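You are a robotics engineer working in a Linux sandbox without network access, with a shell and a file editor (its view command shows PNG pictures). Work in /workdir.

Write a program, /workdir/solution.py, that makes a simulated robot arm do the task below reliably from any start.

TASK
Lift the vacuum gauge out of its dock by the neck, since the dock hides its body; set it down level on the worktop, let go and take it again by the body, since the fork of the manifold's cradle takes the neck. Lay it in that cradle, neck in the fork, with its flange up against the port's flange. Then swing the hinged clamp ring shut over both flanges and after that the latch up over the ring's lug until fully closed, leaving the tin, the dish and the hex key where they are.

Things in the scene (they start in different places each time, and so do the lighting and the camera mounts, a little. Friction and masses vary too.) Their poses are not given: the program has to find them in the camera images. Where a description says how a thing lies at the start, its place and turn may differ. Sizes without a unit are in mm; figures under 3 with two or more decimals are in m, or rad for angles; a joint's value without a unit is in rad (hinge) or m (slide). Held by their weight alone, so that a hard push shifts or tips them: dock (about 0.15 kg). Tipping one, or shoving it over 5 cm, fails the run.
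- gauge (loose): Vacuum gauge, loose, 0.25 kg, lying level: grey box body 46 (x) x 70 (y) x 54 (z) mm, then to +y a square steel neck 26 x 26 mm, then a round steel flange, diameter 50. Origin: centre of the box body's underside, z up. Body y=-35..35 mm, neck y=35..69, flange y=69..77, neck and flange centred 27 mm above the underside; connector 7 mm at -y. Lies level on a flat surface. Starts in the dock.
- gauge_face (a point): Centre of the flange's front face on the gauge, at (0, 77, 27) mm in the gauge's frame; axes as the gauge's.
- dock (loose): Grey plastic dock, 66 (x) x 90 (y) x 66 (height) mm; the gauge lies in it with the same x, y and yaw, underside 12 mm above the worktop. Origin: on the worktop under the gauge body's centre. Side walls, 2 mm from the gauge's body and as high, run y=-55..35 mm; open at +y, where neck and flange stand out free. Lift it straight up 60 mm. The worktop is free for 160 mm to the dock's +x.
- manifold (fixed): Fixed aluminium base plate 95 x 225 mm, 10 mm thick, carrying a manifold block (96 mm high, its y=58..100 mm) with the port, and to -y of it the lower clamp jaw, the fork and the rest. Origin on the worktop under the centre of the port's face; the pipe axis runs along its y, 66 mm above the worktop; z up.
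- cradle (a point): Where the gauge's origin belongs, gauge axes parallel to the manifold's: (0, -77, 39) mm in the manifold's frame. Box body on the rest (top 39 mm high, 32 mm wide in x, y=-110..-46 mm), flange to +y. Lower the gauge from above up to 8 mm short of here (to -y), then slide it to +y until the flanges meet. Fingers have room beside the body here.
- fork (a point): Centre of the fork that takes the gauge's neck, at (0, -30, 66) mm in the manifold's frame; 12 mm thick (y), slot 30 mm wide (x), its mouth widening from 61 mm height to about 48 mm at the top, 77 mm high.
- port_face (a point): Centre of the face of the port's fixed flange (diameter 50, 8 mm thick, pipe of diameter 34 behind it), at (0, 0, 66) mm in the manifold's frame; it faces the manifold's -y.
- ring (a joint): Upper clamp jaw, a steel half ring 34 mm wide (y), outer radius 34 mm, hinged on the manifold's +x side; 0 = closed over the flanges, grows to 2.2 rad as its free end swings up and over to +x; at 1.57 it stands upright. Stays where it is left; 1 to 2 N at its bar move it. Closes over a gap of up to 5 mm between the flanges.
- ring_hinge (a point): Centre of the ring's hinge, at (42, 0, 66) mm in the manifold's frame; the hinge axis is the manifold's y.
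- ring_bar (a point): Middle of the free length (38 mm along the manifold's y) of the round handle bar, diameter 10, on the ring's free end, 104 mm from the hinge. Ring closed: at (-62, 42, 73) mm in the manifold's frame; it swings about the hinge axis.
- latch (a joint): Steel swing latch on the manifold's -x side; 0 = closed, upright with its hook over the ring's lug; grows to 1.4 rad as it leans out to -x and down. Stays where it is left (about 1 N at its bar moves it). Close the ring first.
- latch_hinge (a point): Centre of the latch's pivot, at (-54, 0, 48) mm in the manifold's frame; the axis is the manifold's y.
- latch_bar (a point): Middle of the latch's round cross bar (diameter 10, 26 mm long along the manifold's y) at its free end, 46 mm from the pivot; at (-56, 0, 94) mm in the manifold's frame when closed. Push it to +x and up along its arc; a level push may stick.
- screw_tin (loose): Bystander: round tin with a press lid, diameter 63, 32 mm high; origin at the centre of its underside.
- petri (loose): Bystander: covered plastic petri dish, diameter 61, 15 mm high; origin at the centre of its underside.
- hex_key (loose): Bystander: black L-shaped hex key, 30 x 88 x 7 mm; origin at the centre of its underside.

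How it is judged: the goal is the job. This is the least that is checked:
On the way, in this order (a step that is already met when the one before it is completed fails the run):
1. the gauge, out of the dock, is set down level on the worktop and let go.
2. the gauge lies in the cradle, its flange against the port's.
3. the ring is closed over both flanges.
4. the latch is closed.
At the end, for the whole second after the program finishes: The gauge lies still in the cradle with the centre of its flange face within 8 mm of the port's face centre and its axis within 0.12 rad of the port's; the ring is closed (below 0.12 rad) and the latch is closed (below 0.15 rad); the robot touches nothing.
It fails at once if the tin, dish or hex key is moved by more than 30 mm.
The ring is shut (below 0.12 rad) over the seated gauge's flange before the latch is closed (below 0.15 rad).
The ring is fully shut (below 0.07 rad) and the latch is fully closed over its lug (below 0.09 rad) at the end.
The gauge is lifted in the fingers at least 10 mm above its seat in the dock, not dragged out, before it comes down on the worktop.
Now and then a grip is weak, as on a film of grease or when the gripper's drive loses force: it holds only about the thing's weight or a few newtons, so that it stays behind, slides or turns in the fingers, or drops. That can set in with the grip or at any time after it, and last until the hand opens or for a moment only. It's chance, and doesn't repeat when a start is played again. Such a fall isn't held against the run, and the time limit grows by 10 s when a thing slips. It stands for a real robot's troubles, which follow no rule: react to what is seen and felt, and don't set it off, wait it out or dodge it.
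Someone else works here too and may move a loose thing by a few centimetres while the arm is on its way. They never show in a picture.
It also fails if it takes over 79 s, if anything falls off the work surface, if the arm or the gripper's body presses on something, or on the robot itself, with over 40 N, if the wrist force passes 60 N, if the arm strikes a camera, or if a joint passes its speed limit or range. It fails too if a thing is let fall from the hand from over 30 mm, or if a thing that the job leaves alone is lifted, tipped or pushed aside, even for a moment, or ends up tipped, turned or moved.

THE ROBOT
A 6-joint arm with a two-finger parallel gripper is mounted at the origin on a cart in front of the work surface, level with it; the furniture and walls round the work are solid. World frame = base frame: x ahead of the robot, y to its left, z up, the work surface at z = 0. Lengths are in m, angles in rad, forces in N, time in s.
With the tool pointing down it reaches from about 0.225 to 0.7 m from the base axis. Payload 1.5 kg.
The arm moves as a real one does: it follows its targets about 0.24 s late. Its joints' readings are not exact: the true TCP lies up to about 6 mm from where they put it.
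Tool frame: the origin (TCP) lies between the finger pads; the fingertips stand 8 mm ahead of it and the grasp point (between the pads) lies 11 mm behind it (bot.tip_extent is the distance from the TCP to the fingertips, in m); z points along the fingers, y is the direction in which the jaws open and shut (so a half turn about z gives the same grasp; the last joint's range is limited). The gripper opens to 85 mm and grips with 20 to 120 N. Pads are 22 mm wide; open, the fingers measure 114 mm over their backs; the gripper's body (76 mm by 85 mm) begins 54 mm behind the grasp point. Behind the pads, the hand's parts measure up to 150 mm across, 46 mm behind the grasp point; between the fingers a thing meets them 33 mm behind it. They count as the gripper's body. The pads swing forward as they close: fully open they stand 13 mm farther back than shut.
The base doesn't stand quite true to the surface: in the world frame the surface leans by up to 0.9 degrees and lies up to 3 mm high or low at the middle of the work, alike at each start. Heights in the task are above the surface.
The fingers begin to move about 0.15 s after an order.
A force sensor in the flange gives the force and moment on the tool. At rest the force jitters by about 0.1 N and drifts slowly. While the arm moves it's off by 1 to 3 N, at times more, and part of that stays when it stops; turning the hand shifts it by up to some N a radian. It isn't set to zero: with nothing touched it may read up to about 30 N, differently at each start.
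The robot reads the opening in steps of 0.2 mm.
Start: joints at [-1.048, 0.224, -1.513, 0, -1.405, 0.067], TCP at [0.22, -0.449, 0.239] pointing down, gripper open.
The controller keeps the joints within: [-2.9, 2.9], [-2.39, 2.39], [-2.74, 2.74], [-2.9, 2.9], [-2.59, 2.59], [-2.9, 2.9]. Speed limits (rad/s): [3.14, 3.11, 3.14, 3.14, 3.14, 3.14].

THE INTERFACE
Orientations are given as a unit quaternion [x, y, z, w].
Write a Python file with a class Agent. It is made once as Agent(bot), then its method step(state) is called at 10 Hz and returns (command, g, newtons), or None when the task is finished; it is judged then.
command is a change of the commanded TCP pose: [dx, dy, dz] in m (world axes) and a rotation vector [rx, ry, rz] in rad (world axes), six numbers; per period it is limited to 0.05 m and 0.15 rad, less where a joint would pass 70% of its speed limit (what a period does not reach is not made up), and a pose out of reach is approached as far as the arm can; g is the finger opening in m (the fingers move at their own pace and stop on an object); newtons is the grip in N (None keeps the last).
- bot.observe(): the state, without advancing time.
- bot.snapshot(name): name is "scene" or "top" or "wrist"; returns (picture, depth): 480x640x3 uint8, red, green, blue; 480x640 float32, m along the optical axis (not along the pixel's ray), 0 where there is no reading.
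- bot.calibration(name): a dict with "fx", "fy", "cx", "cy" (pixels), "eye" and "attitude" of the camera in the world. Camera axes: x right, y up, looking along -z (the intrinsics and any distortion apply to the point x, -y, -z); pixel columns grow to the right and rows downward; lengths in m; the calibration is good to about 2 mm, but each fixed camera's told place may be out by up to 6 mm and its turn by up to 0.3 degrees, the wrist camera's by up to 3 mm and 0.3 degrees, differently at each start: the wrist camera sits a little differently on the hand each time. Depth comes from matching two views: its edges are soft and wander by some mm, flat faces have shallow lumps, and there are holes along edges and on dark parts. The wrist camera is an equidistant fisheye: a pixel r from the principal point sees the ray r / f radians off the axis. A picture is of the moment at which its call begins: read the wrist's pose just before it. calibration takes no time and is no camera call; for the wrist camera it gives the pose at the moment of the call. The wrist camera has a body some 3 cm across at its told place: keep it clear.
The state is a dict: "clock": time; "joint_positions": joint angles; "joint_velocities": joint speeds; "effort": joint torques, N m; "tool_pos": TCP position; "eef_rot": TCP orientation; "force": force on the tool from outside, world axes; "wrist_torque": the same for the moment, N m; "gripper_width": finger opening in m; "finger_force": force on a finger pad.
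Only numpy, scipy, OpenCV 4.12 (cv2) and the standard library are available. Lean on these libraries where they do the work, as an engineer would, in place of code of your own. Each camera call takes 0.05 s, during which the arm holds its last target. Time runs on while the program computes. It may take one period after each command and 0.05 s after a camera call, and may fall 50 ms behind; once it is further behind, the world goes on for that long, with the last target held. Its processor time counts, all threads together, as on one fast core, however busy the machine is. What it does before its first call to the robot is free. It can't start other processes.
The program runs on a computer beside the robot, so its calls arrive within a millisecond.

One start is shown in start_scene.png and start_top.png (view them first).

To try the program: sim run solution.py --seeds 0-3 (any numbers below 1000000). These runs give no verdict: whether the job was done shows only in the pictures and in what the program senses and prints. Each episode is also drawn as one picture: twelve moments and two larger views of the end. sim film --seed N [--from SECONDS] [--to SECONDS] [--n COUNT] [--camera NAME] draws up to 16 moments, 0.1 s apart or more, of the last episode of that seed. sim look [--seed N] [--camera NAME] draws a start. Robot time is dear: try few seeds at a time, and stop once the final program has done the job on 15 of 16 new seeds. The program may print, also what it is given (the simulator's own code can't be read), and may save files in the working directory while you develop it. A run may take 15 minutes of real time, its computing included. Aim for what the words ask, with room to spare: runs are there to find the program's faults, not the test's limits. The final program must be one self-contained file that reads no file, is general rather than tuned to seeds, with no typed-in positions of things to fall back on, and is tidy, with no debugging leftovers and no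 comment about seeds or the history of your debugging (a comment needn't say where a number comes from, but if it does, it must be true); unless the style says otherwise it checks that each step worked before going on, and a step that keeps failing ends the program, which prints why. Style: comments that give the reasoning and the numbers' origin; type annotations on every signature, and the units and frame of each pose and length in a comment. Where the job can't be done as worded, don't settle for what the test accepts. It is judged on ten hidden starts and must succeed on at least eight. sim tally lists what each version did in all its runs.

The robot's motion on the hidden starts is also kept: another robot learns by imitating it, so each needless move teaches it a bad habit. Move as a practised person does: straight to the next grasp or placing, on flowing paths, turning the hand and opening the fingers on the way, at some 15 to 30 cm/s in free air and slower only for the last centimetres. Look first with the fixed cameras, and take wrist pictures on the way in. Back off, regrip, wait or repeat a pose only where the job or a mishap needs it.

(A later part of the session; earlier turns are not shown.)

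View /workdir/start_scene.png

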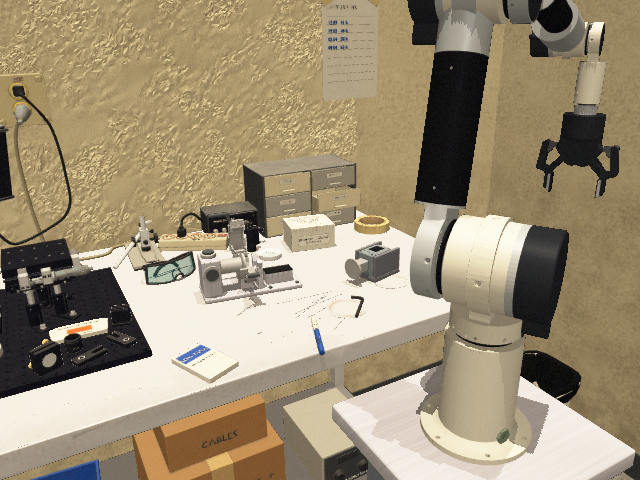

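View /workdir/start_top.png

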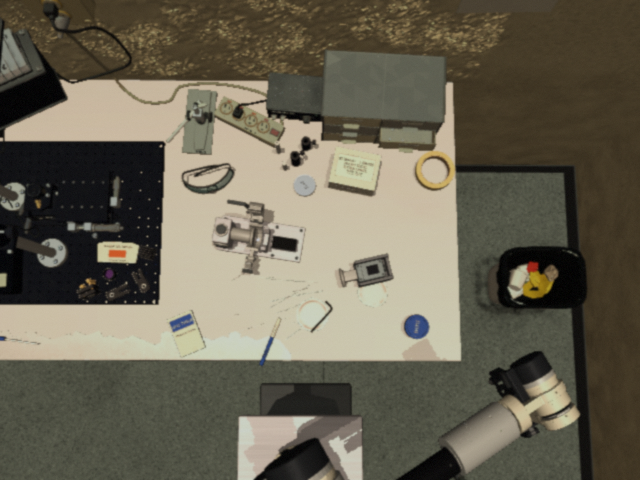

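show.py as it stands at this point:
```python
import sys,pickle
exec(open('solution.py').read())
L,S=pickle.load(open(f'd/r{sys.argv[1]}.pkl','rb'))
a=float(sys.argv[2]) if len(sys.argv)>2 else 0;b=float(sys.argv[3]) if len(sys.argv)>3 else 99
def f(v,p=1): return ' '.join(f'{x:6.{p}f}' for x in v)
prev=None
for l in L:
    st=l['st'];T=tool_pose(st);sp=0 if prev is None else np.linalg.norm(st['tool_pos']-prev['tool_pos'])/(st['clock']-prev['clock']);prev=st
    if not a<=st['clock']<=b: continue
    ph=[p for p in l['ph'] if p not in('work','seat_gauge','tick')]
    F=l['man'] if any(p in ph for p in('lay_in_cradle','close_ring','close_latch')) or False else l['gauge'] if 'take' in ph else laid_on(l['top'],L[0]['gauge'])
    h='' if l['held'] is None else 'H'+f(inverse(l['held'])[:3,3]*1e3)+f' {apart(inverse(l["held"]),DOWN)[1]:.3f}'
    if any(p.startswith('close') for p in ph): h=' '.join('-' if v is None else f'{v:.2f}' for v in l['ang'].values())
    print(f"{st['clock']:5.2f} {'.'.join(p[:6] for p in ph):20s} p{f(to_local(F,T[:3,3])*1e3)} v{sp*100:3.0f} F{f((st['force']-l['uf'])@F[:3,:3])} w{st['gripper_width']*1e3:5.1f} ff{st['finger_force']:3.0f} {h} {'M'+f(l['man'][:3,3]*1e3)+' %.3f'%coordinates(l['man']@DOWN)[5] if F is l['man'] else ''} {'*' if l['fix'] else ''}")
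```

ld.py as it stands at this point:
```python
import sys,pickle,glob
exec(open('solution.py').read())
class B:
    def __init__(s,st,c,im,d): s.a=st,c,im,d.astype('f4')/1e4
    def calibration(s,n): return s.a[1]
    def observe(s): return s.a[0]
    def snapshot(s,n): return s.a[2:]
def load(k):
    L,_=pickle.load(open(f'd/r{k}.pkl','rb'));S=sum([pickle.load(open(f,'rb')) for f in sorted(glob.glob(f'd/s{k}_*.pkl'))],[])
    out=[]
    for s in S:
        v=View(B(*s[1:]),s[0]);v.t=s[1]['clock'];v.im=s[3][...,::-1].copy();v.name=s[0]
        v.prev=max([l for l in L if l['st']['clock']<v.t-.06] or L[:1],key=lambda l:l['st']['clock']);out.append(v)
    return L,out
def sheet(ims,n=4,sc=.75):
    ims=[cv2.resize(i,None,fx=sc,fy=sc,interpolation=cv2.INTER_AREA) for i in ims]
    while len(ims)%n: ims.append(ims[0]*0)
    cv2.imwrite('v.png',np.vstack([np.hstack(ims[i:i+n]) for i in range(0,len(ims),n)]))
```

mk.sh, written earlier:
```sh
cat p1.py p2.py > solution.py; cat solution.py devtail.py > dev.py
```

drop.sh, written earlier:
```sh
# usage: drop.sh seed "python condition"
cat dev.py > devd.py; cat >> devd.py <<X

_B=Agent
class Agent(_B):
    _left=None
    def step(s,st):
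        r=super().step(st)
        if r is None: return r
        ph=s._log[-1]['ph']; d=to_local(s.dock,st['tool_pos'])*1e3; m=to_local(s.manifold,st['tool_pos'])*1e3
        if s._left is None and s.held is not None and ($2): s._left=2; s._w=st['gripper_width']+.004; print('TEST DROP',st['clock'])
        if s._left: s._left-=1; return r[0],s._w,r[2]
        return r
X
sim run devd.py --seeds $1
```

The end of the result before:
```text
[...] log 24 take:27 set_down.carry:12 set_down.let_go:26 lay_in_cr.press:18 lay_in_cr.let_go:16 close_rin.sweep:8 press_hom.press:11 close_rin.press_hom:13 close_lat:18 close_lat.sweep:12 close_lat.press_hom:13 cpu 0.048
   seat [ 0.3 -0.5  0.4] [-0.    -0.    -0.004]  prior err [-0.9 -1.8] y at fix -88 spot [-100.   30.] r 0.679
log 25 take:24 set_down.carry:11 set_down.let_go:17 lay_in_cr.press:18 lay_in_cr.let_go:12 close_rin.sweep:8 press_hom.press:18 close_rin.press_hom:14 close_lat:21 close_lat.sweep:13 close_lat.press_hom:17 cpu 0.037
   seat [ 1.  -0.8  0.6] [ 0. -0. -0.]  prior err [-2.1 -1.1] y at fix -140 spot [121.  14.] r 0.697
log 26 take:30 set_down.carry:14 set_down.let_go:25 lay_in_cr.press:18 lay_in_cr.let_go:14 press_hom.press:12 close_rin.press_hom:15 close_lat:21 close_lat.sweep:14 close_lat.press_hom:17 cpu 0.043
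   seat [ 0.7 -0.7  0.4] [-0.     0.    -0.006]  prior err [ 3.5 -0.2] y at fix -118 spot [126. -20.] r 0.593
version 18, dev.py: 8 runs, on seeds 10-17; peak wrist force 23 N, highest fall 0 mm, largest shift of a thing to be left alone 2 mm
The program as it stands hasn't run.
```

```bash
cd /workdir; python3 show.py 19 3.5 14.3 | cut -c1-150; cat > t12.py <<'E'
from ld import *
for k in sys.argv[1:]:
    L,_=pickle.load(open(f'd/r{k}.pkl','rb'))
    j=[(round(b['st']['clock'],1),round(apart(a['gauge'],b['gauge'])[0]*1e3)) for a,b in zip(L,L[1:]) if 'take' in b['ph'] and apart(a['gauge'],b['gauge'])[0]>.005]
    print(k,j,'minff',min(l['st']['finger_force'] for l in L if l['held'] is not None))
E
python3 t12.py $(seq 7 26)
```

```text
 3.52 take                 p   1.8   53.7   32.3 v  8 F  -0.0   -0.4    0.4 w 52.0 ff  0   
 3.62 take                 p   1.4   53.7   29.5 v  3 F   0.5   -0.3    0.1 w 52.0 ff  0   
 3.73 take                 p   1.1   53.7   28.2 v  1 F   0.1    0.1    0.1 w 46.1 ff  0   
 3.83 take                 p   0.8   53.7   27.5 v  1 F   0.7   -0.3   -0.5 w 31.2 ff  0   
 3.92 take                 p   0.8   53.7   27.5 v  0 F  -0.6    1.7   13.6 w 24.6 ff 72   
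 4.03 set_do.carry.rise.glide p  12.4   60.5   39.9 v  0 F  -0.3    2.0   13.1 w 24.6 ff 72 H   0.1   53.5   27.4 0.004  
 4.17 set_do.carry.rise.glide p  12.5   60.3   39.7 v  0 F  -0.0    0.3    0.5 w 25.8 ff 16 H   0.1   53.5   27.4 0.004  
 4.28 set_do.carry.glide   p  12.5   60.0   39.7 v  0 F   0.1    0.2    0.0 w 25.8 ff 15 H   0.0   53.6   27.3 0.002  
 4.42 set_do.carry.glide   p  11.2   59.5   44.2 v  3 F   0.1   -0.3   -2.5 w 24.3 ff 75 H   0.0   53.6   27.3 0.002  
 4.53 set_do.carry.press   p  11.2   59.5   45.8 v  2 F  -0.4   -0.1   -2.3 w 24.3 ff 75 H   0.0   53.6   27.3 0.002  
 4.62 set_do.carry.press   p  11.3   59.5   45.8 v  0 F  -0.1   -0.1   -1.2 w 24.3 ff 75 H   0.0   53.6   27.3 0.002  
 4.72 set_do.carry.press   p  11.6   59.5   44.0 v  2 F   0.4   -0.3   -2.0 w 24.3 ff 75 H   0.0   53.6   27.3 0.002  
 4.83 set_do.carry.let_go  p  12.0   59.7   42.1 v  2 F  -3.0    6.1   22.5 w 24.3 ff 79   
 4.92 set_do.carry.let_go  p  12.3   59.6   42.1 v  0 F  -4.7    2.3   21.3 w 24.3 ff 79   
 5.03 set_do.carry.let_go  p  12.3   59.6   41.9 v  0 F   0.5    0.5    1.4 w 30.2 ff  0   
 5.12 recove               p  12.3   59.6   41.8 v  0 F   0.0    0.0    0.0 w 45.1 ff  0   
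 5.22 recove               p  12.3   59.6   41.8 v  0 F   0.1   -0.2   -0.3 w 59.8 ff  0   
 5.33 recove               p  12.3   59.6   41.8 v  0 F  -0.1   -0.1   -0.2 w 65.9 ff  0   
 5.42 recove               p  12.3   59.6   41.8 v  0 F   0.1   -0.1    0.1 w 65.9 ff  0   
 5.53 take.glide           p   0.1   53.7   29.6 v  0 F   0.0    0.0    0.0 w 65.9 ff  0   
 5.67 take.glide           p   0.2   53.4   29.6 v  0 F  -0.0    0.2   -0.2 w 65.9 ff  0   
 5.78 take                 p   0.1   53.4   29.6 v  0 F  -0.1   -0.0    0.2 w 65.9 ff  0   
 5.92 take                 p   0.1   53.4   29.6 v  0 F   0.6    0.1    0.4 w 65.9 ff  0   
 6.03 take                 p  -0.3   53.4   28.6 v  1 F   0.2   -0.1   -0.3 w 60.2 ff  0   
 6.12 take                 p  -0.2   53.4   27.7 v  1 F   0.2   -0.2   -0.1 w 45.4 ff  0   
 6.22 take                 p   0.0   53.4   27.3 v  1 F   0.2    0.1   -0.4 w 30.2 ff  0   
 6.33 take                 p   0.4   53.2   27.4 v  0 F  -1.3    1.4    7.8 w 24.6 ff 71   
 6.42 set_do.carry.rise.glide p  12.6   59.0   39.8 v  0 F  -1.1    2.7    7.8 w 24.6 ff 71 H   0.0   53.3   27.3 0.003  
 6.58 set_do.carry.rise.glide p  12.6   59.0   39.8 v  0 F  -0.5    1.4    7.0 w 24.6 ff 71 H   0.0   53.3   27.3 0.003  
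 6.67 set_do.carry.rise.glide p  12.7   59.0   39.8 v  0 F  -0.4   -0.5    0.8 w 24.6 ff 70 H   0.1   53.3   27.4 0.003  
 6.83 set_do.carry.rise.glide p  13.0   58.9   45.8 v  4 F   0.6    0.3   -5.5 w 24.6 ff 69 H   0.1   53.3   27.4 0.003  
 6.92 set_do.carry.glide   p  13.8   58.5   60.2 v 15 F   0.7   -0.8   -2.9 w 24.6 ff 69 H   0.0   53.3   27.6 0.005  
 7.08 set_do.carry.glide   p  15.5   58.4   87.8 v 18 F  -0.4    0.3   -1.6 w 24.6 ff 69 H   0.0   53.3   27.6 0.005  
 7.17 set_do.carry.glide   p  15.8   57.5  101.8 v 14 F  -0.7   -0.1   -0.7 w 24.6 ff 69 H   0.1   53.3   27.6 0.007  
 7.33 set_do.carry.glide   p  21.7   52.7  116.9 v 11 F  -0.3    0.0   -1.2 w 24.6 ff 69 H   0.1   53.3   27.6 0.007  
 7.42 set_do.carry.glide   p  32.6   45.1  123.8 v 15 F  -0.4    0.1   -0.1 w 24.6 ff 69 H   0.2   53.3   27.6 0.011  
 7.58 set_do.glide         p  57.9   27.4  126.5 v 21 F   0.1    0.1   -0.3 w 24.6 ff 69 H   0.2   53.3   27.6 0.011  
 7.67 set_do.glide         p  76.5   13.7  127.2 v 23 F  -0.1    0.4    0.5 w 24.6 ff 69 H   0.2   53.3   27.6 0.011  *
 7.83 set_do.glide         p 105.7   -7.2  126.7 v 24 F   1.4   -0.5    0.1 w 24.6 ff 69 H   0.2   53.3   27.6 0.011  *
 7.92 set_do.glide         p 118.4  -17.3  122.6 v 17 F  -0.2   -0.4    0.1 w 24.6 ff 69 H   0.4   53.3   27.6 0.018  *
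 8.07 set_do.glide         p 127.2  -25.8  107.6 v 13 F  -0.0   -0.3   -0.1 w 24.6 ff 69 H   0.4   53.3   27.6 0.018  *
 8.18 set_do.glide         p 132.4  -28.0   92.9 v 16 F   0.8    0.1   -0.1 w 24.6 ff 69 H   0.4   53.3   27.6 0.016  *
 8.32 set_do.glide         p 136.2  -28.9   68.5 v 16 F   0.1   -0.1   -0.5 w 24.6 ff 69 H   0.4   53.3   27.6 0.016  *
 8.43 set_do.press         p 135.7  -28.9   53.7 v 15 F  -0.6    0.3   -0.0 w 24.6 ff 69 H   0.5   53.3   27.6 0.021  *
 8.57 set_do.press         p 134.1  -28.8   38.1 v 10 F  -0.1   -0.3   -0.7 w 24.6 ff 69 H   0.5   53.3   27.6 0.021  *
 8.68 set_do.press         p 134.0  -28.8   33.5 v  5 F   0.1    0.0   -0.1 w 24.6 ff 69 H   0.5   53.3   27.6 0.021  *
 8.78 set_do.press         p 134.0  -28.8   30.6 v  3 F  -0.0    0.1    0.2 w 24.6 ff 69 H   0.5   53.3   27.6 0.021  *
 8.88 set_do.press         p 133.9  -28.9   28.3 v  2 F   0.6   -0.2    0.5 w 24.6 ff 69 H   0.5   53.3   27.6 0.021  *
 8.97 set_do.let_go        p 134.0  -29.2   27.9 v  1 F  -1.9    2.5   15.3 w 24.6 ff 71   *
 9.07 set_do.let_go        p 134.3  -29.3   27.7 v  0 F  -2.5    3.2   20.9 w 24.6 ff 72   *
 9.18 set_do.let_go        p 134.3  -29.4   27.3 v  0 F   0.1   -0.2    3.3 w 30.6 ff  0   *
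 9.28 take.glide           p  -0.1   53.4   27.0 v  0 F   0.0    0.0    0.0 w 45.4 ff  0   *
 9.43 take.glide           p  -0.1   53.4   27.0 v  0 F   0.1    0.5    0.3 w 65.6 ff  0   *
 9.53 take.glide           p  -1.1   51.8   27.0 v  2 F   0.2    0.1   -0.4 w 65.9 ff  0   *
 9.68 take.glide           p  -2.0   41.9   28.2 v  7 F   0.2    0.5    0.2 w 65.9 ff  0   *
 9.78 take.glide           p  -0.8   32.5   28.5 v 12 F  -0.2   -0.1    0.0 w 65.9 ff  0   *
 9.93 take.arrive          p  -0.2   14.7   27.0 v 12 F  -0.1   -0.8    0.2 w 65.9 ff  0   *
10.03 take                 p   0.0    7.1   26.4 v  6 F  -0.1    0.2   -0.1 w 65.9 ff  0   *
10.18 take                 p   0.2    3.2   26.5 v  3 F   0.4    0.1    0.7 w 65.9 ff  0   *
10.28 take                 p   0.4    2.1   26.6 v  1 F   0.9    0.0    0.3 w 60.2 ff  0   *
10.38 take                 p   0.3    1.7   26.7 v  0 F  -0.5    4.0   27.8 w 45.6 ff 29   *
10.47 lay_in.lower_.carry.rise.glide p -29.3 -220.7   27.2 v  0 F   0.5    1.4    1.1 w 45.1 ff 75 H  -0.0    1.3   26.8 0.000 M 628.0  -49.3    3.4 -
10.62 lay_in.lower_.carry.rise.glide p -29.3 -220.7   27.2 v  0 F   1.1    0.3    0.0 w 45.4 ff 52 H  -0.0    1.3   26.8 0.000 M 628.0  -49.3    3.4 -
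10.72 lay_in.lower_.carry.glide p -29.4 -220.9   27.1 v  0 F   0.1   -0.1   -0.6 w 45.9 ff 13 H  -0.1    1.2   26.7 0.001 M 628.0  -49.3    3.4 -0.106
10.88 lay_in.lower_.carry.glide p -29.7 -220.9   31.9 v  3 F  -0.8   -0.0   -0.1 w 45.9 ff 11 H  -0.1    1.2   26.7 0.001 M 628.0  -49.3    3.4 -0.106
10.97 lay_in.lower_.carry.press p -28.7 -221.2   34.4 v  3 F  -0.2   -0.2    0.7 w 45.9 ff 10 H  -0.1    1.2   26.7 0.001 M 628.0  -49.3    3.4 -0.106
11.07 lay_in.lower_.carry.press p -28.6 -221.2   34.4 v  0 F   0.1   -0.1    0.2 w 45.9 ff 10 H  -0.1    1.2   26.7 0.001 M 628.0  -49.3    3.4 -0.106
11.18 lay_in.lower_.carry.press p -27.7 -221.5   34.3 v  1 F  -0.6    0.4    1.8 w 45.8 ff 12 H  -0.1    1.2   26.7 0.001 M 628.0  -49.3    3.4 -0.106
11.28 lay_in.lower_.carry.press p -27.2 -221.6   32.4 v  2 F  -0.2   -0.3    1.6 w 45.8 ff 13 H  -0.1    1.2   26.7 0.001 M 628.0  -49.3    3.4 -0.106
11.38 lay_in.lower_.carry.press p -27.1 -221.7   30.1 v  2 F  -0.3    0.2    2.1 w 45.8 ff 14 H  -0.1    1.2   26.7 0.001 M 628.0  -49.3    3.4 -0.106
11.47 lay_in.lower_.carry.press p -27.3 -221.6   28.3 v  2 F   1.4   -0.2    1.7 w 45.8 ff 15 H  -0.1    1.2   26.7 0.001 M 628.0  -49.3    3.4 -0.106
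11.57 lay_in.lower_.carry.let_go p -28.0 -221.4   27.2 v  1 F   1.5   -0.3    1.2 w 45.9 ff 14  M 628.0  -49.3    3.4 -0.106 *
11.68 lay_in.lower_.carry.let_go p -28.5 -221.2   26.5 v  1 F   1.5    0.1    1.0 w 45.9 ff 12  M 628.0  -49.3    3.4 -0.106 *
11.78 recove               p 135.6  -82.4   26.0 v  1 F   0.0    0.0    0.0 w 51.7 ff  0   *
11.88 recove               p 135.2  -82.6   25.6 v  1 F  -0.1   -0.1   -0.2 w 65.3 ff  0   *
11.97 recove               p 135.2  -82.6   25.6 v  0 F  -0.1   -0.1   -0.1 w 65.9 ff  0   *
12.07 recove               p 135.2  -82.7   25.6 v  0 F   0.0    0.1   -0.1 w 65.9 ff  0   *
12.18 take.glide           p  -0.6    1.0   25.2 v  0 F   0.0    0.0    0.0 w 65.9 ff  0   *
12.32 take.glide           p  -0.6    1.0   25.3 v  0 F   0.1    0.2    0.0 w 65.9 ff  0   *
12.43 take                 p  -0.6    1.0   25.3 v  0 F   0.1   -0.1   -0.1 w 65.9 ff  0   *
12.57 take                 p  -0.6    1.0   25.3 v  0 F   0.0   -0.1   -0.1 w 65.9 ff  0   *
12.68 take                 p  -0.6    1.1   25.3 v  0 F  -0.2   -0.3   -0.4 w 60.2 ff  0   *
12.78 take                 p  -0.3    1.7   25.4 v  1 F  -5.1    0.9   21.8 w 45.6 ff 30   *
12.88 lay_in.lower_.carry.rise.glide p -28.9 -220.6   25.9 v  0 F  -0.6   -1.2    6.9 w 45.3 ff 74 H  -0.0    1.6   25.5 0.002 M 628.0  -49.3    3.4 -
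13.03 lay_in.lower_.carry.rise.glide p -28.9 -220.6   25.9 v  0 F  -0.2   -0.4    6.2 w 45.3 ff 74 H  -0.0    1.6   25.5 0.002 M 628.0  -49.3    3.4 -
13.12 lay_in.lower_.carry.rise.glide p -29.0 -220.5   25.9 v  0 F   0.6   -0.2    1.3 w 45.3 ff 74 H  -0.1    1.6   25.6 0.002 M 628.0  -49.3    3.4 -
13.28 lay_in.lower_.carry.rise.glide p -30.1 -219.6   32.1 v  4 F  -0.5    0.2   -5.1 w 45.3 ff 73 H  -0.1    1.6   25.6 0.002 M 628.0  -49.3    3.4 -
13.38 lay_in.lower_.carry.glide p -28.3 -219.8   47.5 v 16 F  -0.0    0.1   -4.9 w 45.3 ff 73 H  -0.1    1.6   25.5 0.002 M 628.0  -49.3    3.5 -0.106
13.53 lay_in.lower_.carry.glide p -26.2 -220.3   78.2 v 21 F  -0.2   -0.4   -1.2 w 45.3 ff 73 H  -0.1    1.6   25.5 0.002 M 628.0  -49.3    3.5 -0.106
13.62 lay_in.lower_.carry.glide p -26.9 -218.9   94.6 v 17 F  -0.3    0.0   -1.2 w 45.3 ff 73 H   0.0    1.6   25.5 0.004 M 628.0  -49.3    3.5 -0.106
13.78 lay_in.lower_.carry.glide p -25.6 -210.5  113.0 v 13 F  -0.0    0.1   -0.3 w 45.3 ff 73 H   0.0    1.6   25.5 0.004 M 628.0  -49.3    3.5 -0.106
13.88 lay_in.lower_.carry.glide p -22.8 -196.8  118.5 v 15 F   0.7   -0.2   -0.5 w 45.3 ff 73 H  -0.0    1.6   25.5 0.003 M 628.0  -49.3    3.7 -0.106
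14.03 lay_in.lower_.glide  p -14.9 -165.2  122.9 v 22 F  -0.1    0.5    0.1 w 45.3 ff 73 H  -0.0    1.6   25.5 0.003 M 628.0  -49.3    3.7 -0.106 *
14.12 lay_in.lower_.glide  p -10.3 -141.9  123.8 v 24 F  -0.3   -0.0   -0.6 w 45.3 ff 73 H   0.0    1.6   25.6 0.005 M 628.0  -49.3    3.6 -0.106 *
14.28 lay_in.lower_.glide  p  -5.2 -108.6  124.0 v 22 F  -0.0    0.5   -0.5 w 45.3 ff 73 H   0.0    1.6   25.6 0.005 M 628.0  -49.3    3.6 -0.106 *
7 [(0.2, 13), (6.0, 24)] minff 69.15877103805542
8 [(0.2, 10), (5.8, 24)] minff 69.44390058517456
9 [(1.4, 13)] minff 69.66184616088867
10 [(1.4, 14), (6.5, 43)] minff 69.12395238876343
11 [(1.8, 6), (7.1, 43)] minff 69.77483868598938
12 [(1.4, 14)] minff 41.84523582458496
13 [(1.4, 13)] minff 69.67898368835449
14 [(0.2, 9)] minff 69.01683211326599
15 [(1.3, 6)] minff 69.02842283248901
16 [(0.3, 9)] minff 0.0
17 [(1.3, 6)] minff 0.0
18 [(1.5, 11)] minff 0.0
19 [(0.6, 9), (2.4, 8)] minff 9.76365476846695
20 [(0.6, 13)] minff 68.92874836921692
21 [(1.3, 12)] minff 69.25504446029663
22 [(0.6, 8), (2.3, 6)] minff 69.43256378173828
23 [(1.6, 10)] minff 68.82418513298035
24 [(1.8, 12)] minff 69.5151686668396
25 [(1.6, 13)] minff 69.31576609611511
26 [(1.8, 14)] minff 68.95221590995789
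```

```bash
cd /workdir && cat p1.py
```

```bash
cd /workdir && cat p2.py | head -420
```

```bash
cd /workdir && cat p2.py | tail -n +421; cat devtail.py drop.sh mk.sh; sim tally
```

```text
"""Move a vacuum gauge from its dock to the manifold's cradle and clamp it there.

The top camera finds the dock and the manifold; the wrist camera refines both on the way in
and watches the gauge in the hand. The job is a generator that yields once per control period.

Conventions: lengths are in m (figures from drawings are written in mm times MM), angles in rad,
forces in N, times in s. A Pose is a 4x4 matrix; it is in the world frame unless a comment names
another. Figures are from the task's description unless they are marked "measured", which means
read off wrist pictures or the robot's own readings.
"""
from dataclasses import dataclass
from itertools import chain
from typing import Any, Callable, Generator, Iterable, Iterator, Optional, Sequence

import cv2
import numpy as np
from scipy.optimize import least_squares
from scipy.spatial.transform import Rotation

Array = np.ndarray
Pose = np.ndarray
Steps = Generator[None, None, Any]
MM = 1e-3

cv2.setNumThreads(1)  # all threads' time counts, so more threads gain nothing


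# ---------------------------------------------------------------- poses

def pose(position: Sequence[float] = (0, 0, 0), turn: Sequence[float] = (0, 0, 0)) -> Pose:
    """Pose from a position (m) and a rotation vector (rad), both in the parent frame."""
    result = np.eye(4)
    result[:3, :3] = Rotation.from_rotvec(turn).as_matrix()
    result[:3, 3] = position
    return result


def shift(x: float = 0, y: float = 0, z: float = 0) -> Pose:
    """Translation given in mm, in the frame of the pose that it is multiplied onto."""
    return pose(np.array([x, y, z]) * MM)


def inverse(frame: Pose) -> Pose:
    return np.linalg.inv(frame)


def to_world(frame: Pose, points: Array) -> Array:
    """Points (m) given in `frame`, in that frame's parent."""
    return points @ frame[:3, :3].T + frame[:3, 3]


def to_local(frame: Pose, points: Array) -> Array:
    """Points (m) given in the parent of `frame`, in `frame`."""
    return (points - frame[:3, 3]) @ frame[:3, :3]


def apart(a: Pose, b: Pose) -> tuple[float, float]:
    """Distance (m) and angle (rad) between two poses that are given in the same frame."""
    cosine = (np.trace(a[:3, :3].T @ b[:3, :3]) - 1) / 2
    return float(np.linalg.norm(a[:3, 3] - b[:3, 3])), float(np.arccos(np.clip(cosine, -1, 1)))


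def frame_on(origin: Array, up: Array, ahead: Array) -> Pose:
    """Frame at `origin` (m) with z along `up` and y as near to `ahead` as that allows."""
    z = up / np.linalg.norm(up)
    x = np.cross(ahead, z)
    x /= np.linalg.norm(x)
    result = pose(origin)
    result[:3, :3] = np.column_stack([x, np.cross(z, x), z])
    return result


def laid_on(plane: Pose, frame: Pose) -> Pose:
    """`frame` dropped onto the xy plane of `plane`, level with it, keeping its heading."""
    origin = frame[:3, 3] - plane[:3, 2] * to_local(plane, frame[:3, 3])[2]
    return frame_on(origin, plane[:3, 2], frame[:3, 1])


def tool_pose(state: dict) -> Pose:
    return pose(state["tool_pos"], Rotation.from_quat(state["eef_rot"]).as_rotvec())


# ---------------------------------------------------------------- the things

# Boxes (x from, x to, y from, y to, top) in mm in each thing's frame, as seen from above.
# The plate's offset and the widths of the block, jaw and fork are measured.
DOCK_RELIEF = ((-33, 33, -55, 35, 66), (-13, 13, 35, 69, 52), (-20, 20, 69, 77, 60))
MANIFOLD_RELIEF = ((-40, 55, -125, 100, 10), (-16, 16, -110, -46, 39), (-30, 30, -36, 17, 58),
                   (-17, 17, 0, 58, 82), (-32, 32, 58, 100, 98))

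# Two black rectangles are the landmarks: their edges are sharp in the pictures, the depth's are not.
DISPLAY = shift(0, -6, 54)  # gauge frame; measured, as is its size
DISPLAY_HALF = np.array([12, 15]) * MM
REST = shift(0, -78, 39)  # manifold frame
REST_HALF = np.array([16, 32]) * MM
# Heads of the plate's screws, manifold frame, measured. The rear ones stay in sight when the
# carried gauge hides the rest.
SCREWS = np.array([[-30, -115, 11.5], [45, -115, 11.5], [-33, -50, 11.5], [45, -50, 11.5]]) * MM
SCREW_RADIUS = 4.5 * MM

GAUGE_FACE = shift(0, 77, 27)  # gauge frame
DOCK_SEAT = shift(z=12)  # the gauge's pose in the dock's frame
CRADLE = shift(0, -77, 39)  # the gauge's pose in the manifold's frame
BAR_RADIUS = 5 * MM


@dataclass(frozen=True)
class Lever:
    """A part that swings about the manifold's y axis, with a round bar at its free end."""
    name: str
    hinge: Array  # m, manifold frame, at the y of the bar's middle
    arm: Array  # m, manifold frame, from the hinge to the bar when closed
    sense: int  # +1 if it opens about +y, -1 if about -y
    widest: float  # rad
    half_length: float  # m, of the bar
    shut: float  # rad, below which it is fully closed
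    wider: float  # m, how far outside its arc the hand has to aim (measured)

    def bar(self, angle: float) -> Array:
        """Middle of the bar (m, manifold frame) at an opening angle."""
        return self.hinge + Rotation.from_rotvec([0, self.sense * angle, 0]).apply(self.arm)


RING = Lever("ring", np.array([42, 42, 66]) * MM, np.array([-104, 0, 7]) * MM, 1, 2.2, 19 * MM, 0.07, 1 * MM)
LATCH = Lever("latch", np.array([-54, 0, 48]) * MM, np.array([-2, 0, 46]) * MM, -1, 1.4, 13 * MM, 0.09, 2.5 * MM)


# ---------------------------------------------------------------- seeing

class View:
    """One picture, with the poses of camera and tool at its moment."""

    def __init__(self, bot: Any, name: str) -> None:
        told = bot.calibration(name)
        self.tool = tool_pose(bot.observe())
        picture, self.depth = bot.snapshot(name)
        self.grey = cv2.cvtColor(picture, cv2.COLOR_RGB2GRAY)
        self.nearest: Optional[Array] = None  # m, see `in_sight`
        self.fisheye = name == "wrist"
        self.focal = np.array([told["fx"], told["fy"]])
        self.centre = np.array([told["cx"], told["cy"]])
        # Half a turn about x gives the usual camera frame: x right, y down, z ahead.
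        self.camera = pose(told["eye"], Rotation.from_quat(told["attitude"]).as_rotvec()) @ pose(turn=(np.pi, 0, 0))

    def project(self, points: Array) -> tuple[Array, Array]:
        """Pixels (column, row) and depths (m) of world points."""
        local = to_local(self.camera, points)
        radius = np.maximum(np.hypot(local[..., 0], local[..., 1]), 1e-9)
        scale = np.arctan2(radius, local[..., 2]) / radius if self.fisheye else 1 / local[..., 2]
        return self.centre + self.focal * local[..., :2] * scale[..., None], local[..., 2]

    def rays(self, pixels: Array) -> Array:
        """World directions through pixels, scaled to a depth of one."""
        flat = (pixels - self.centre) / self.focal
        if self.fisheye:
            angle = np.maximum(np.hypot(flat[..., :1], flat[..., 1:]), 1e-9)
            flat = flat * np.tan(angle) / angle
        return flat @ self.camera[:3, :2].T + self.camera[:3, 2]

    def on_plane(self, pixels: Array, plane: Pose) -> Array:
        """World points (m) where the pixels' rays meet the xy plane of `plane`."""
        rays, eye = self.rays(pixels), self.camera[:3, 3]
        return eye - rays * (to_local(plane, eye)[2] / (rays @ plane[:3, 2]))[..., None]

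    def cloud(self, stride: int, around: Optional[Array] = None, radius: float = 0.0) -> Array:
        """World points (m) of every stride-th pixel, or only those within `radius` (m) of `around`."""
        low, high = np.zeros(2, int), np.array(self.depth.shape[::-1])
        if around is not None:
            cube = 2 * np.array(list(np.ndindex(2, 2, 2))) - 1
            corners = self.project(around + radius * cube)[0]
            low, high = np.clip([corners.min(0), corners.max(0)], low, high).astype(int)
        rows, columns = np.nonzero(self.depth[low[1]:high[1]:stride, low[0]:high[0]:stride])
        pixels = np.column_stack([columns, rows]) * stride + low
        points = self.camera[:3, 3] + self.rays(pixels) * self.depth[pixels[:, 1], pixels[:, 0], None]
        return points if around is None else points[np.linalg.norm(points - around, axis=1) < radius]

    def sample(self, image: Array, points: Array, blend: int = cv2.INTER_LINEAR) -> Array:
        """An image's values at a 2-D array of world points; zero outside the picture."""
        return cv2.remap(image, self.project(points)[0].astype(np.float32), None, blend).astype(float)

    def in_sight(self, points: Array) -> Array:
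        """Which of a 2-D array of world points are in the picture with nothing well in front of them."""
        # Holes lie along outlines and on dark parts, so the nearest reading around a pixel counts.
        if self.nearest is None:
            self.nearest = cv2.erode(np.where(self.depth > 0, self.depth, np.float32(np.inf)), np.ones((7, 7), np.uint8))
        return self.sample(self.nearest, points, cv2.INTER_NEAREST) > self.project(points)[1] - 14 * MM


def blobs(masks: Iterable[Array], least: float, most: float) -> Iterator[Array]:
    """Outlines (pixels) of the patches of least..most pixels in each of the masks."""
    for mask in masks:
        for outline in cv2.findContours(mask.astype(np.uint8), cv2.RETR_LIST, cv2.CHAIN_APPROX_NONE)[0]:
            if least < -cv2.contourArea(outline, True) < most:  # holes wind the other way
                yield outline[:, 0]


def fit_plane(points: Array, start: Pose, bands: Sequence[float]) -> tuple[Pose, float]:
    """Plane through the world points near `start`, refitted within ever narrower bands (m).

    Returns it as a frame with z up, and the share of the points that lie on it."""
    plane, near = start, np.zeros(1, bool)
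    for band in bands:
        near = np.abs(to_local(plane, points)[:, 2]) < band
        if near.sum() < 30:
            return start, 0.0
        normal = np.linalg.eigh(np.cov(points[near].T))[1][:, 0]
        plane = frame_on(points[near].mean(0), normal * np.sign(normal @ start[:3, 2]), start[:3, 1])
    return plane, float(near.mean())


def fit_worktop(points: Array, around: Array, radius: float, noise: float) -> Optional[Pose]:
    """The worktop within `radius` (m) of a world point, from points with `noise` (m), if it is in sight."""
    # Lean, height and a camera's errors together keep it within 25 mm of z = 0.
    points = points[(np.linalg.norm(points[:, :2] - around[:2], axis=1) < radius) & (np.abs(points[:, 2]) < 25 * MM)]
    if len(points) < 300:
        return None
    plane, share = fit_plane(points, pose((0, 0, np.median(points[:, 2]))), (4 * noise, 3 * noise, 2 * noise, 2 * noise))
    return plane if share > 0.4 else None


def rectangle_edges(view: View, frame: Pose, half: Array, reach: float, black: bool = True) -> tuple[Array, Array, Array]:
    """Look up to `reach` (m) either side of each edge of a dark rectangle expected at `frame`.

    If it is known to look `black`, edges between lighter greys are passed over.
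    Returns the edge points seen (m, world), and their edges' normals and offsets (m) in `frame`."""
    normals = np.repeat([[1, 0, 0], [-1, 0, 0], [0, 1, 0], [0, -1, 0]], 20, axis=0)
    along = np.abs(normals[:, [1, 0, 2]]) * np.tile(np.linspace(-0.93, 0.93, 20), 4)[:, None]
    expected = (normals + along) * np.append(half, 0)
    pixel = view.project(frame[:3, 3])[1] / view.focal[0]  # m
    across = np.arange(-reach - 2 * pixel, reach + 2 * pixel, pixel / 2)
    lines = to_world(frame, expected[:, None] + normals[:, None] * across[:, None])
    grey, seen = view.sample(view.grey, lines), view.in_sight(lines)
    # Compare 2 px inside with 2 px outside.
    inner, outer = grey[:, :-8], grey[:, 8:]
    usable = seen[:, :-8] & seen[:, 8:]
    if black and usable.any():
        usable &= inner < min(1.5 * np.percentile(inner[usable], 2) + 8, 80)
    rise = usable * (outer + 5) / (inner + 5)
    found = np.flatnonzero(rise.max(1) > (1.5 if black else 1.2))
    window = rise.argmax(1)[found, None] + np.arange(9)
    slope = np.maximum(np.diff(grey[found[:, None], window]), 0) ** 2
    offset = (slope * (across[window[:, 1:]] - pixel / 4)).sum(1) / slope.sum(1)
    points = to_world(frame, expected[found] + normals[found] * offset[:, None])
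    return points, normals[found], (expected * normals).sum(1)[found]


def align(frame: Pose, points: Array, normals: Array, offsets: Array, noise: float, doubt: Array) -> Pose:
    """Slide and turn `frame` in its plane until each world point lies at its offset along its normal.

    `noise` (m) is the points' scatter, `doubt` how far off the frame may be in x, y (m) and yaw (rad)."""
    local = to_local(frame, points)
    misses = (local * normals).sum(1) - offsets
    # The corrections are small, so the misses are linear in them.
    slopes = np.column_stack([normals[:, :2], np.cross(local, normals)[:, 2]])
    system = np.vstack([slopes / noise, np.diag(1 / doubt)])
    wanted = np.append(misses / noise, np.zeros(3))
    start = np.linalg.lstsq(system, wanted, rcond=None)[0]
    x, y, yaw = least_squares(lambda v: system @ v - wanted, start, lambda v: system.copy(), loss="cauchy",
                              x_scale=doubt, ftol=1e-4).x
    return frame @ pose((x, y, 0), (0, 0, yaw))


def locate_from_above(view: View, worktop: Pose, relief: Sequence[Sequence[int]], mark: Pose, half: Array) -> Optional[Pose]:
    """Pose of the thing with this relief that carries a black rectangle at `mark` (its own frame).

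    Each place where the rectangle may be is tried at every heading against the depth picture."""
    boxes = np.array(relief) * MM
    x, y = np.meshgrid(*(np.arange(boxes[:, i].min() - 30 * MM, boxes[:, i + 1].max() + 30 * MM, 6 * MM) for i in (0, 2)))
    z = np.max([top * ((x0 < x) & (x < x1) & (y0 < y) & (y < y1)) for x0, x1, y0, y1, top in boxes], axis=0)
    # Edges are soft in the depth and tall parts hide what lies beside them: leave those places out.
    plain = (cv2.erode(z, np.ones((3, 3))) == z) & (cv2.dilate(z, np.ones((5, 5))) < z + 15 * MM)
    x, y, z = x[plain], y[plain], z[plain]
    headings = [pose(turn=(0, 0, yaw)) @ inverse(mark) for yaw in np.radians(np.arange(0, 360, 4))]
    shapes = np.array([to_world(heading, np.column_stack([x, y, z])) for heading in headings])

    level = worktop @ pose((0, 0, mark[2, 3]))
    area = 4 * half.prod() * (view.focal[0] / view.project(level[:3, 3])[1]) ** 2  # pixels
    white = np.median(view.sample(view.grey, to_world(worktop, 2 * shapes[0][None])))
    best, likeness, tried = None, 0.6, []  # measured: the right thing scores over 0.7, other things under 0.6
    dark = blobs((view.grey < share * white for share in (0.21, 0.29, 0.37, 0.45, 0.55)), 0.45 * area, 1.4 * area)
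    # Glare can lighten the rectangle, so the middles of the flat tops at its height are tried as well.
    pixels = np.dstack(np.meshgrid(np.arange(view.depth.shape[1]), np.arange(view.depth.shape[0])))
    at_height = np.abs(view.camera[2, 3] + view.rays(pixels)[..., 2] * cv2.medianBlur(view.depth, 5) - level[2, 3]) < 12 * MM
    flat = blobs([cv2.erode(at_height.astype(np.uint8), np.ones((5, 5), np.uint8))], 0.2 * area, 12 * area)
    for outline in chain(dark, flat):
        middle, sides, _ = cv2.minAreaRect(outline)
        centre = view.on_plane(np.array(middle), level)
        if max(sides) > 3 * min(sides) or not 0.25 < np.hypot(*centre[:2]) < 0.8 or any(np.linalg.norm(centre - c) < 5 * MM for c in tried):
            continue
        tried.append(centre)
        points = centre + shapes
        depth = view.sample(view.depth, points, cv2.INTER_NEAREST)
        misses = np.where(depth > 0, np.minimum(np.abs(depth - view.project(points)[1]), 30 * MM), 10 * MM)
        # The low and the high parts count alike, or the wide plate would fit any flat thing.
        scores = 1 - (misses[:, z > 20 * MM].mean(1) + misses[:, z < 20 * MM].mean(1)) / (60 * MM)
        if scores.max() > likeness + 0.02:
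            best, likeness = pose(centre) @ headings[scores.argmax()] @ mark, scores.max()
    if best is None:
        return None
    for _ in range(2):
        best = align(best, *rectangle_edges(view, best, half, 5 * MM), 1.5 * MM, np.array([5 * MM, 5 * MM, 0.05]))
    return best @ inverse(mark)


def display_by_edges(view: View, guess: Pose) -> Iterator[Pose]:
    """The display's frame, if it lies about in the plane of `guess` and within 60 mm and 0.5 rad of it.

    Glare and shadows change its grey, but it stays darker than the top across each of its edges."""
    top, share = fit_plane(view.cloud(3, guess[:3, 3], 25 * MM), guess, (15 * MM, 4 * MM, 2 * MM))
    plane = laid_on(top, guess) if share > 0.6 else guess
    y, x = np.mgrid[-80:81, -80:81] * MM  # a cell is 1 mm
    shade = np.log(view.sample(view.grey, to_world(plane, np.dstack([x, y, 0 * x]))) + 5).astype(np.float32)
    half_x, half_y = np.round(DISPLAY_HALF / MM).astype(int)
    best, strength = None, 0.2  # every edge must rise by a fifth
    for yaw in (0, 0.16, -0.16, 0.32, -0.32, 0.48, -0.48):
        turned = cv2.warpAffine(shade, cv2.getRotationMatrix2D((80, 80), np.degrees(yaw), 1), shade.shape)
        edges = []
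        for axis, half, along in ((1, half_x, (1, 2 * half_y - 5)), (0, half_y, (2 * half_x - 5, 1))):
            for side in (1, -1):
                rise = np.roll(turned, -side * (half + 2), axis) - np.roll(turned, -side * (half - 2), axis)
                edges.append(cv2.blur(np.clip(rise, -0.5, 0.5), along))
        score = np.where(np.hypot(x, y) < 60 * MM, np.min(edges, axis=0), 0)
        if score.max() > strength + 0.02:
            peak = score > 0.95 * score.max()
            best, strength = plane @ pose(turn=(0, 0, yaw)) @ pose((x[peak].mean(), y[peak].mean(), 0)), score.max()
    if best is not None:
        yield best


def displays_by_blobs(view: View) -> Iterator[Pose]:
    """Frames of the dark patches that have the display's size, wherever and however they lie."""
    grey = cv2.medianBlur(view.grey, 3)
    for outline in blobs((grey < level for level in (34, 46, 62, 82, 105, 135)), 300, 16000):
        column, row, width, height = cv2.boundingRect(outline)
        depths = view.depth[row:row + height, column:column + width]
        if max(width, height) > 2.5 * min(width, height) or not depths.any():
            continue
        centre = view.camera[:3, 3] + view.rays(outline.mean(0)) * np.median(depths[depths > 0])
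        distance = np.linalg.norm(centre - view.camera[:3, 3])
        share = cv2.contourArea(outline) * (distance / view.focal[0]) ** 2 / (4 * DISPLAY_HALF.prod())
        if not 0.4 < share < 1.4:  # a slanted display looks smaller
            continue
        facing = frame_on(centre, view.camera[:3, 3] - centre, view.camera[:3, 0])
        top, _ = fit_plane(view.cloud(3, centre, 21 * MM), facing, (21 * MM, 3 * MM))
        corners = to_local(top, view.on_plane(outline, top))[:, :2]
        middle, sides, degrees = cv2.minAreaRect(corners.astype(np.float32))
        if np.abs(np.sort(sides) - 2 * DISPLAY_HALF).max() < 3 * MM:
            yield top @ pose((*middle, 0), (0, 0, np.radians(degrees + 90 * (sides[0] > sides[1]))))


def find_gauge(view: View, guess: Pose) -> Optional[Pose]:
    """The gauge's pose from its display and the flat top around it.

    The display looks the same after half a turn; the heading nearer that of `guess` is taken."""
    for display in chain(display_by_edges(view, guess @ DISPLAY), displays_by_blobs(view)):
        # 21 mm around the display's centre is all on the body's top.
        top, flat = fit_plane(view.cloud(2, display[:3, 3], 21 * MM), display, (10 * MM, 3 * MM, 1.5 * MM))
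        if flat < 0.8:
            continue
        centre = view.on_plane(view.project(display[:3, 3])[0], top)
        display = frame_on(centre, top[:3, 2], display[:3, 1] * np.copysign(1, display[:3, 1] @ guess[:3, 1]))
        for reach in (3 * MM, 1.5 * MM):
            points, normals, offsets = rectangle_edges(view, display, DISPLAY_HALF, reach, black=False)
            display = align(display, points, normals, offsets, 0.3 * MM, np.array([3 * MM, 3 * MM, 0.1]))
        if np.sum(np.abs((to_local(display, points) * normals).sum(1) - offsets) < 1 * MM) > 48:  # of 80
            return display @ inverse(DISPLAY)
    return None


def find_screw(view: View, manifold: Pose, screw: Array, reach: float) -> Optional[Array]:
    """World point (m) of the screw head expected within `reach` (m) of `screw` (m, manifold frame)."""
    cell = 0.5 * MM
    count = int((reach + 8 * MM) / cell)
    y, x = np.mgrid[-count:count + 1, -count:count + 1] * cell
    patch = to_world(manifold, screw + np.dstack([x, y, 0 * x]))
    shade = np.where(view.in_sight(patch), np.log(view.sample(view.grey, patch) + 5), 0).astype(np.float32)
    shade = cv2.GaussianBlur(shade, (3, 3), 0)
    radius = np.hypot(*np.mgrid[-14:15, -14:15]) * cell
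    head, rim = radius < SCREW_RADIUS - cell, np.abs(radius - SCREW_RADIUS - 1.5 * MM) < cell
    # A head is darker than the plate all round it, which a shadow's edge is not.
    contrast = cv2.erode(shade, rim.astype(np.uint8)) - cv2.filter2D(shade, -1, head / head.sum())
    contrast[(np.hypot(x, y) > reach) | (cv2.erode(shade, head.astype(np.uint8)) < 2)] = 0  # or partly hidden
    if contrast.max() < 0.2:
        return None
    near_peak = np.hypot(x - x.flat[contrast.argmax()], y - y.flat[contrast.argmax()]) < SCREW_RADIUS
    return np.average(patch[near_peak], axis=0, weights=np.maximum(contrast[near_peak] - 0.6 * contrast.max(), 0))


def refine_manifold(view: View, manifold: Pose, reach: float) -> tuple[Pose, int]:
    """The manifold's pose, at most `reach` (m) off, corrected by the plate's screws; and how many showed."""
    seen = [(point, screw) for screw in SCREWS if (point := find_screw(view, manifold, screw, reach)) is not None]
    if not seen:
        return manifold, 0
    # Each screw gives an x and a y. The fit turns about the rest, which the top camera located.
    points = np.repeat([point for point, _ in seen], 2, axis=0)
    offsets = np.ravel([to_local(REST, screw)[:2] for _, screw in seen])
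    normals = np.tile(np.eye(3)[:2], (len(seen), 1))
    rest = align(manifold @ REST, points, normals, offsets, 0.4 * MM, np.array([reach / 3, reach / 3, 0.012]))
    return rest @ inverse(REST), len(seen)


def lever_angle(view: View, manifold: Pose, lever: Lever) -> Optional[float]:
    """The opening angle at which the lever's bar shows in the depth picture, if it does."""
    length = np.linalg.norm(lever.arm)
    world = view.cloud(2, to_world(manifold, lever.hinge), length + 15 * MM)
    points, in_tool = to_local(manifold, world), to_local(view.tool, world)
    hand = (in_tool[:, 2] < 13 * MM) & (np.abs(in_tool[:, 0]) < 25 * MM) & (np.abs(in_tool[:, 1]) < 20 * MM - in_tool[:, 2])
    offset = points - lever.hinge
    on_arc = (np.abs(offset[:, 1]) < lever.half_length - 2 * MM) & (np.abs(np.hypot(offset[:, 0], offset[:, 2]) - length) < 7 * MM)
    points = points[on_arc & ~hand]
    angles = np.arange(-0.1, lever.widest + 0.1, 0.01)
    bars = lever.hinge + Rotation.from_rotvec(np.outer(lever.sense * angles, [0, 1, 0])).apply(lever.arm)
    radial = (points - bars[:, None])[..., ::2]
    # Only the bar's upper half can be seen.
    votes = (np.exp(-((np.linalg.norm(radial, axis=2) - BAR_RADIUS) / (1.5 * MM)) ** 2) * (radial[..., 1] > 0)).sum(1)
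    # Ask for a quarter of the points that the bar would give in full view.
    spacing = 2 * view.project(to_world(manifold, bars[votes.argmax()]))[1] / view.focal[0]  # m
    if votes.max() * spacing ** 2 < 0.25 * 4 * BAR_RADIUS * lever.half_length:
        return None
    return float(angles[votes.argmax()])


def camera_side_error(view: View, opening: float) -> float:
    """How much farther along the tool's y (m) the wrist camera sits than it is told to.

    With the fingers `opening` (m) apart, the camera sees each black pad meet its grey carrier
    1.3 mm (measured) behind the pad's face. These two lines lie symmetrically about the tool."""
    half = opening / 2 + 1.3 * MM
    z, y = np.mgrid[-30:-15, -7:7:0.1] * MM
    lines = []
    for side in (1, -1):
        strip = to_world(view.tool, np.dstack([0 * y + 11 * MM, side * (half + y), z]))
        grey = view.sample(view.grey, strip).mean(0) + 5
        inner, outer = grey[:-10], grey[10:]  # 1 mm apart
        on_pad = inner < 1.4 * grey[:60].min()
        lines.append(side * (half + y[0, 5 + (on_pad * outer / inner).argmax()]))
    told = to_local(view.tool, view.camera[:3, 3])[1]
    scale = 2 * half / (lines[0] - lines[1])  # takes out the camera's errors along x and z
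    error = scale * (told - np.mean(lines)) - told
    return float(error) if abs(error) < 4 * MM and abs(scale - 1) < 0.08 else 0.0  # more is a misreading


def survey(view: View) -> tuple[Optional[Pose], Optional[Pose]]:
    """Poses of the dock and the manifold in the top camera's picture."""
    # The arm's reach bounds the work; the top camera's depth scatters by 4 mm (measured).
    worktop = fit_worktop(view.cloud(4), np.zeros(3), 0.75, 4 * MM)
    if worktop is None:
        return None, None
    # Its depth is out of scale by up to 1% (measured), and the worktop is known to be near z = 0.
    view.depth = view.depth * np.float32(view.camera[2, 3] / (view.camera[2, 3] - worktop[2, 3]))
    worktop = pose((*worktop[:2, 3], 0))
    return (locate_from_above(view, worktop, DOCK_RELIEF, DOCK_SEAT @ DISPLAY, DISPLAY_HALF),
            locate_from_above(view, worktop, MANIFOLD_RELIEF, REST, REST_HALF))
```

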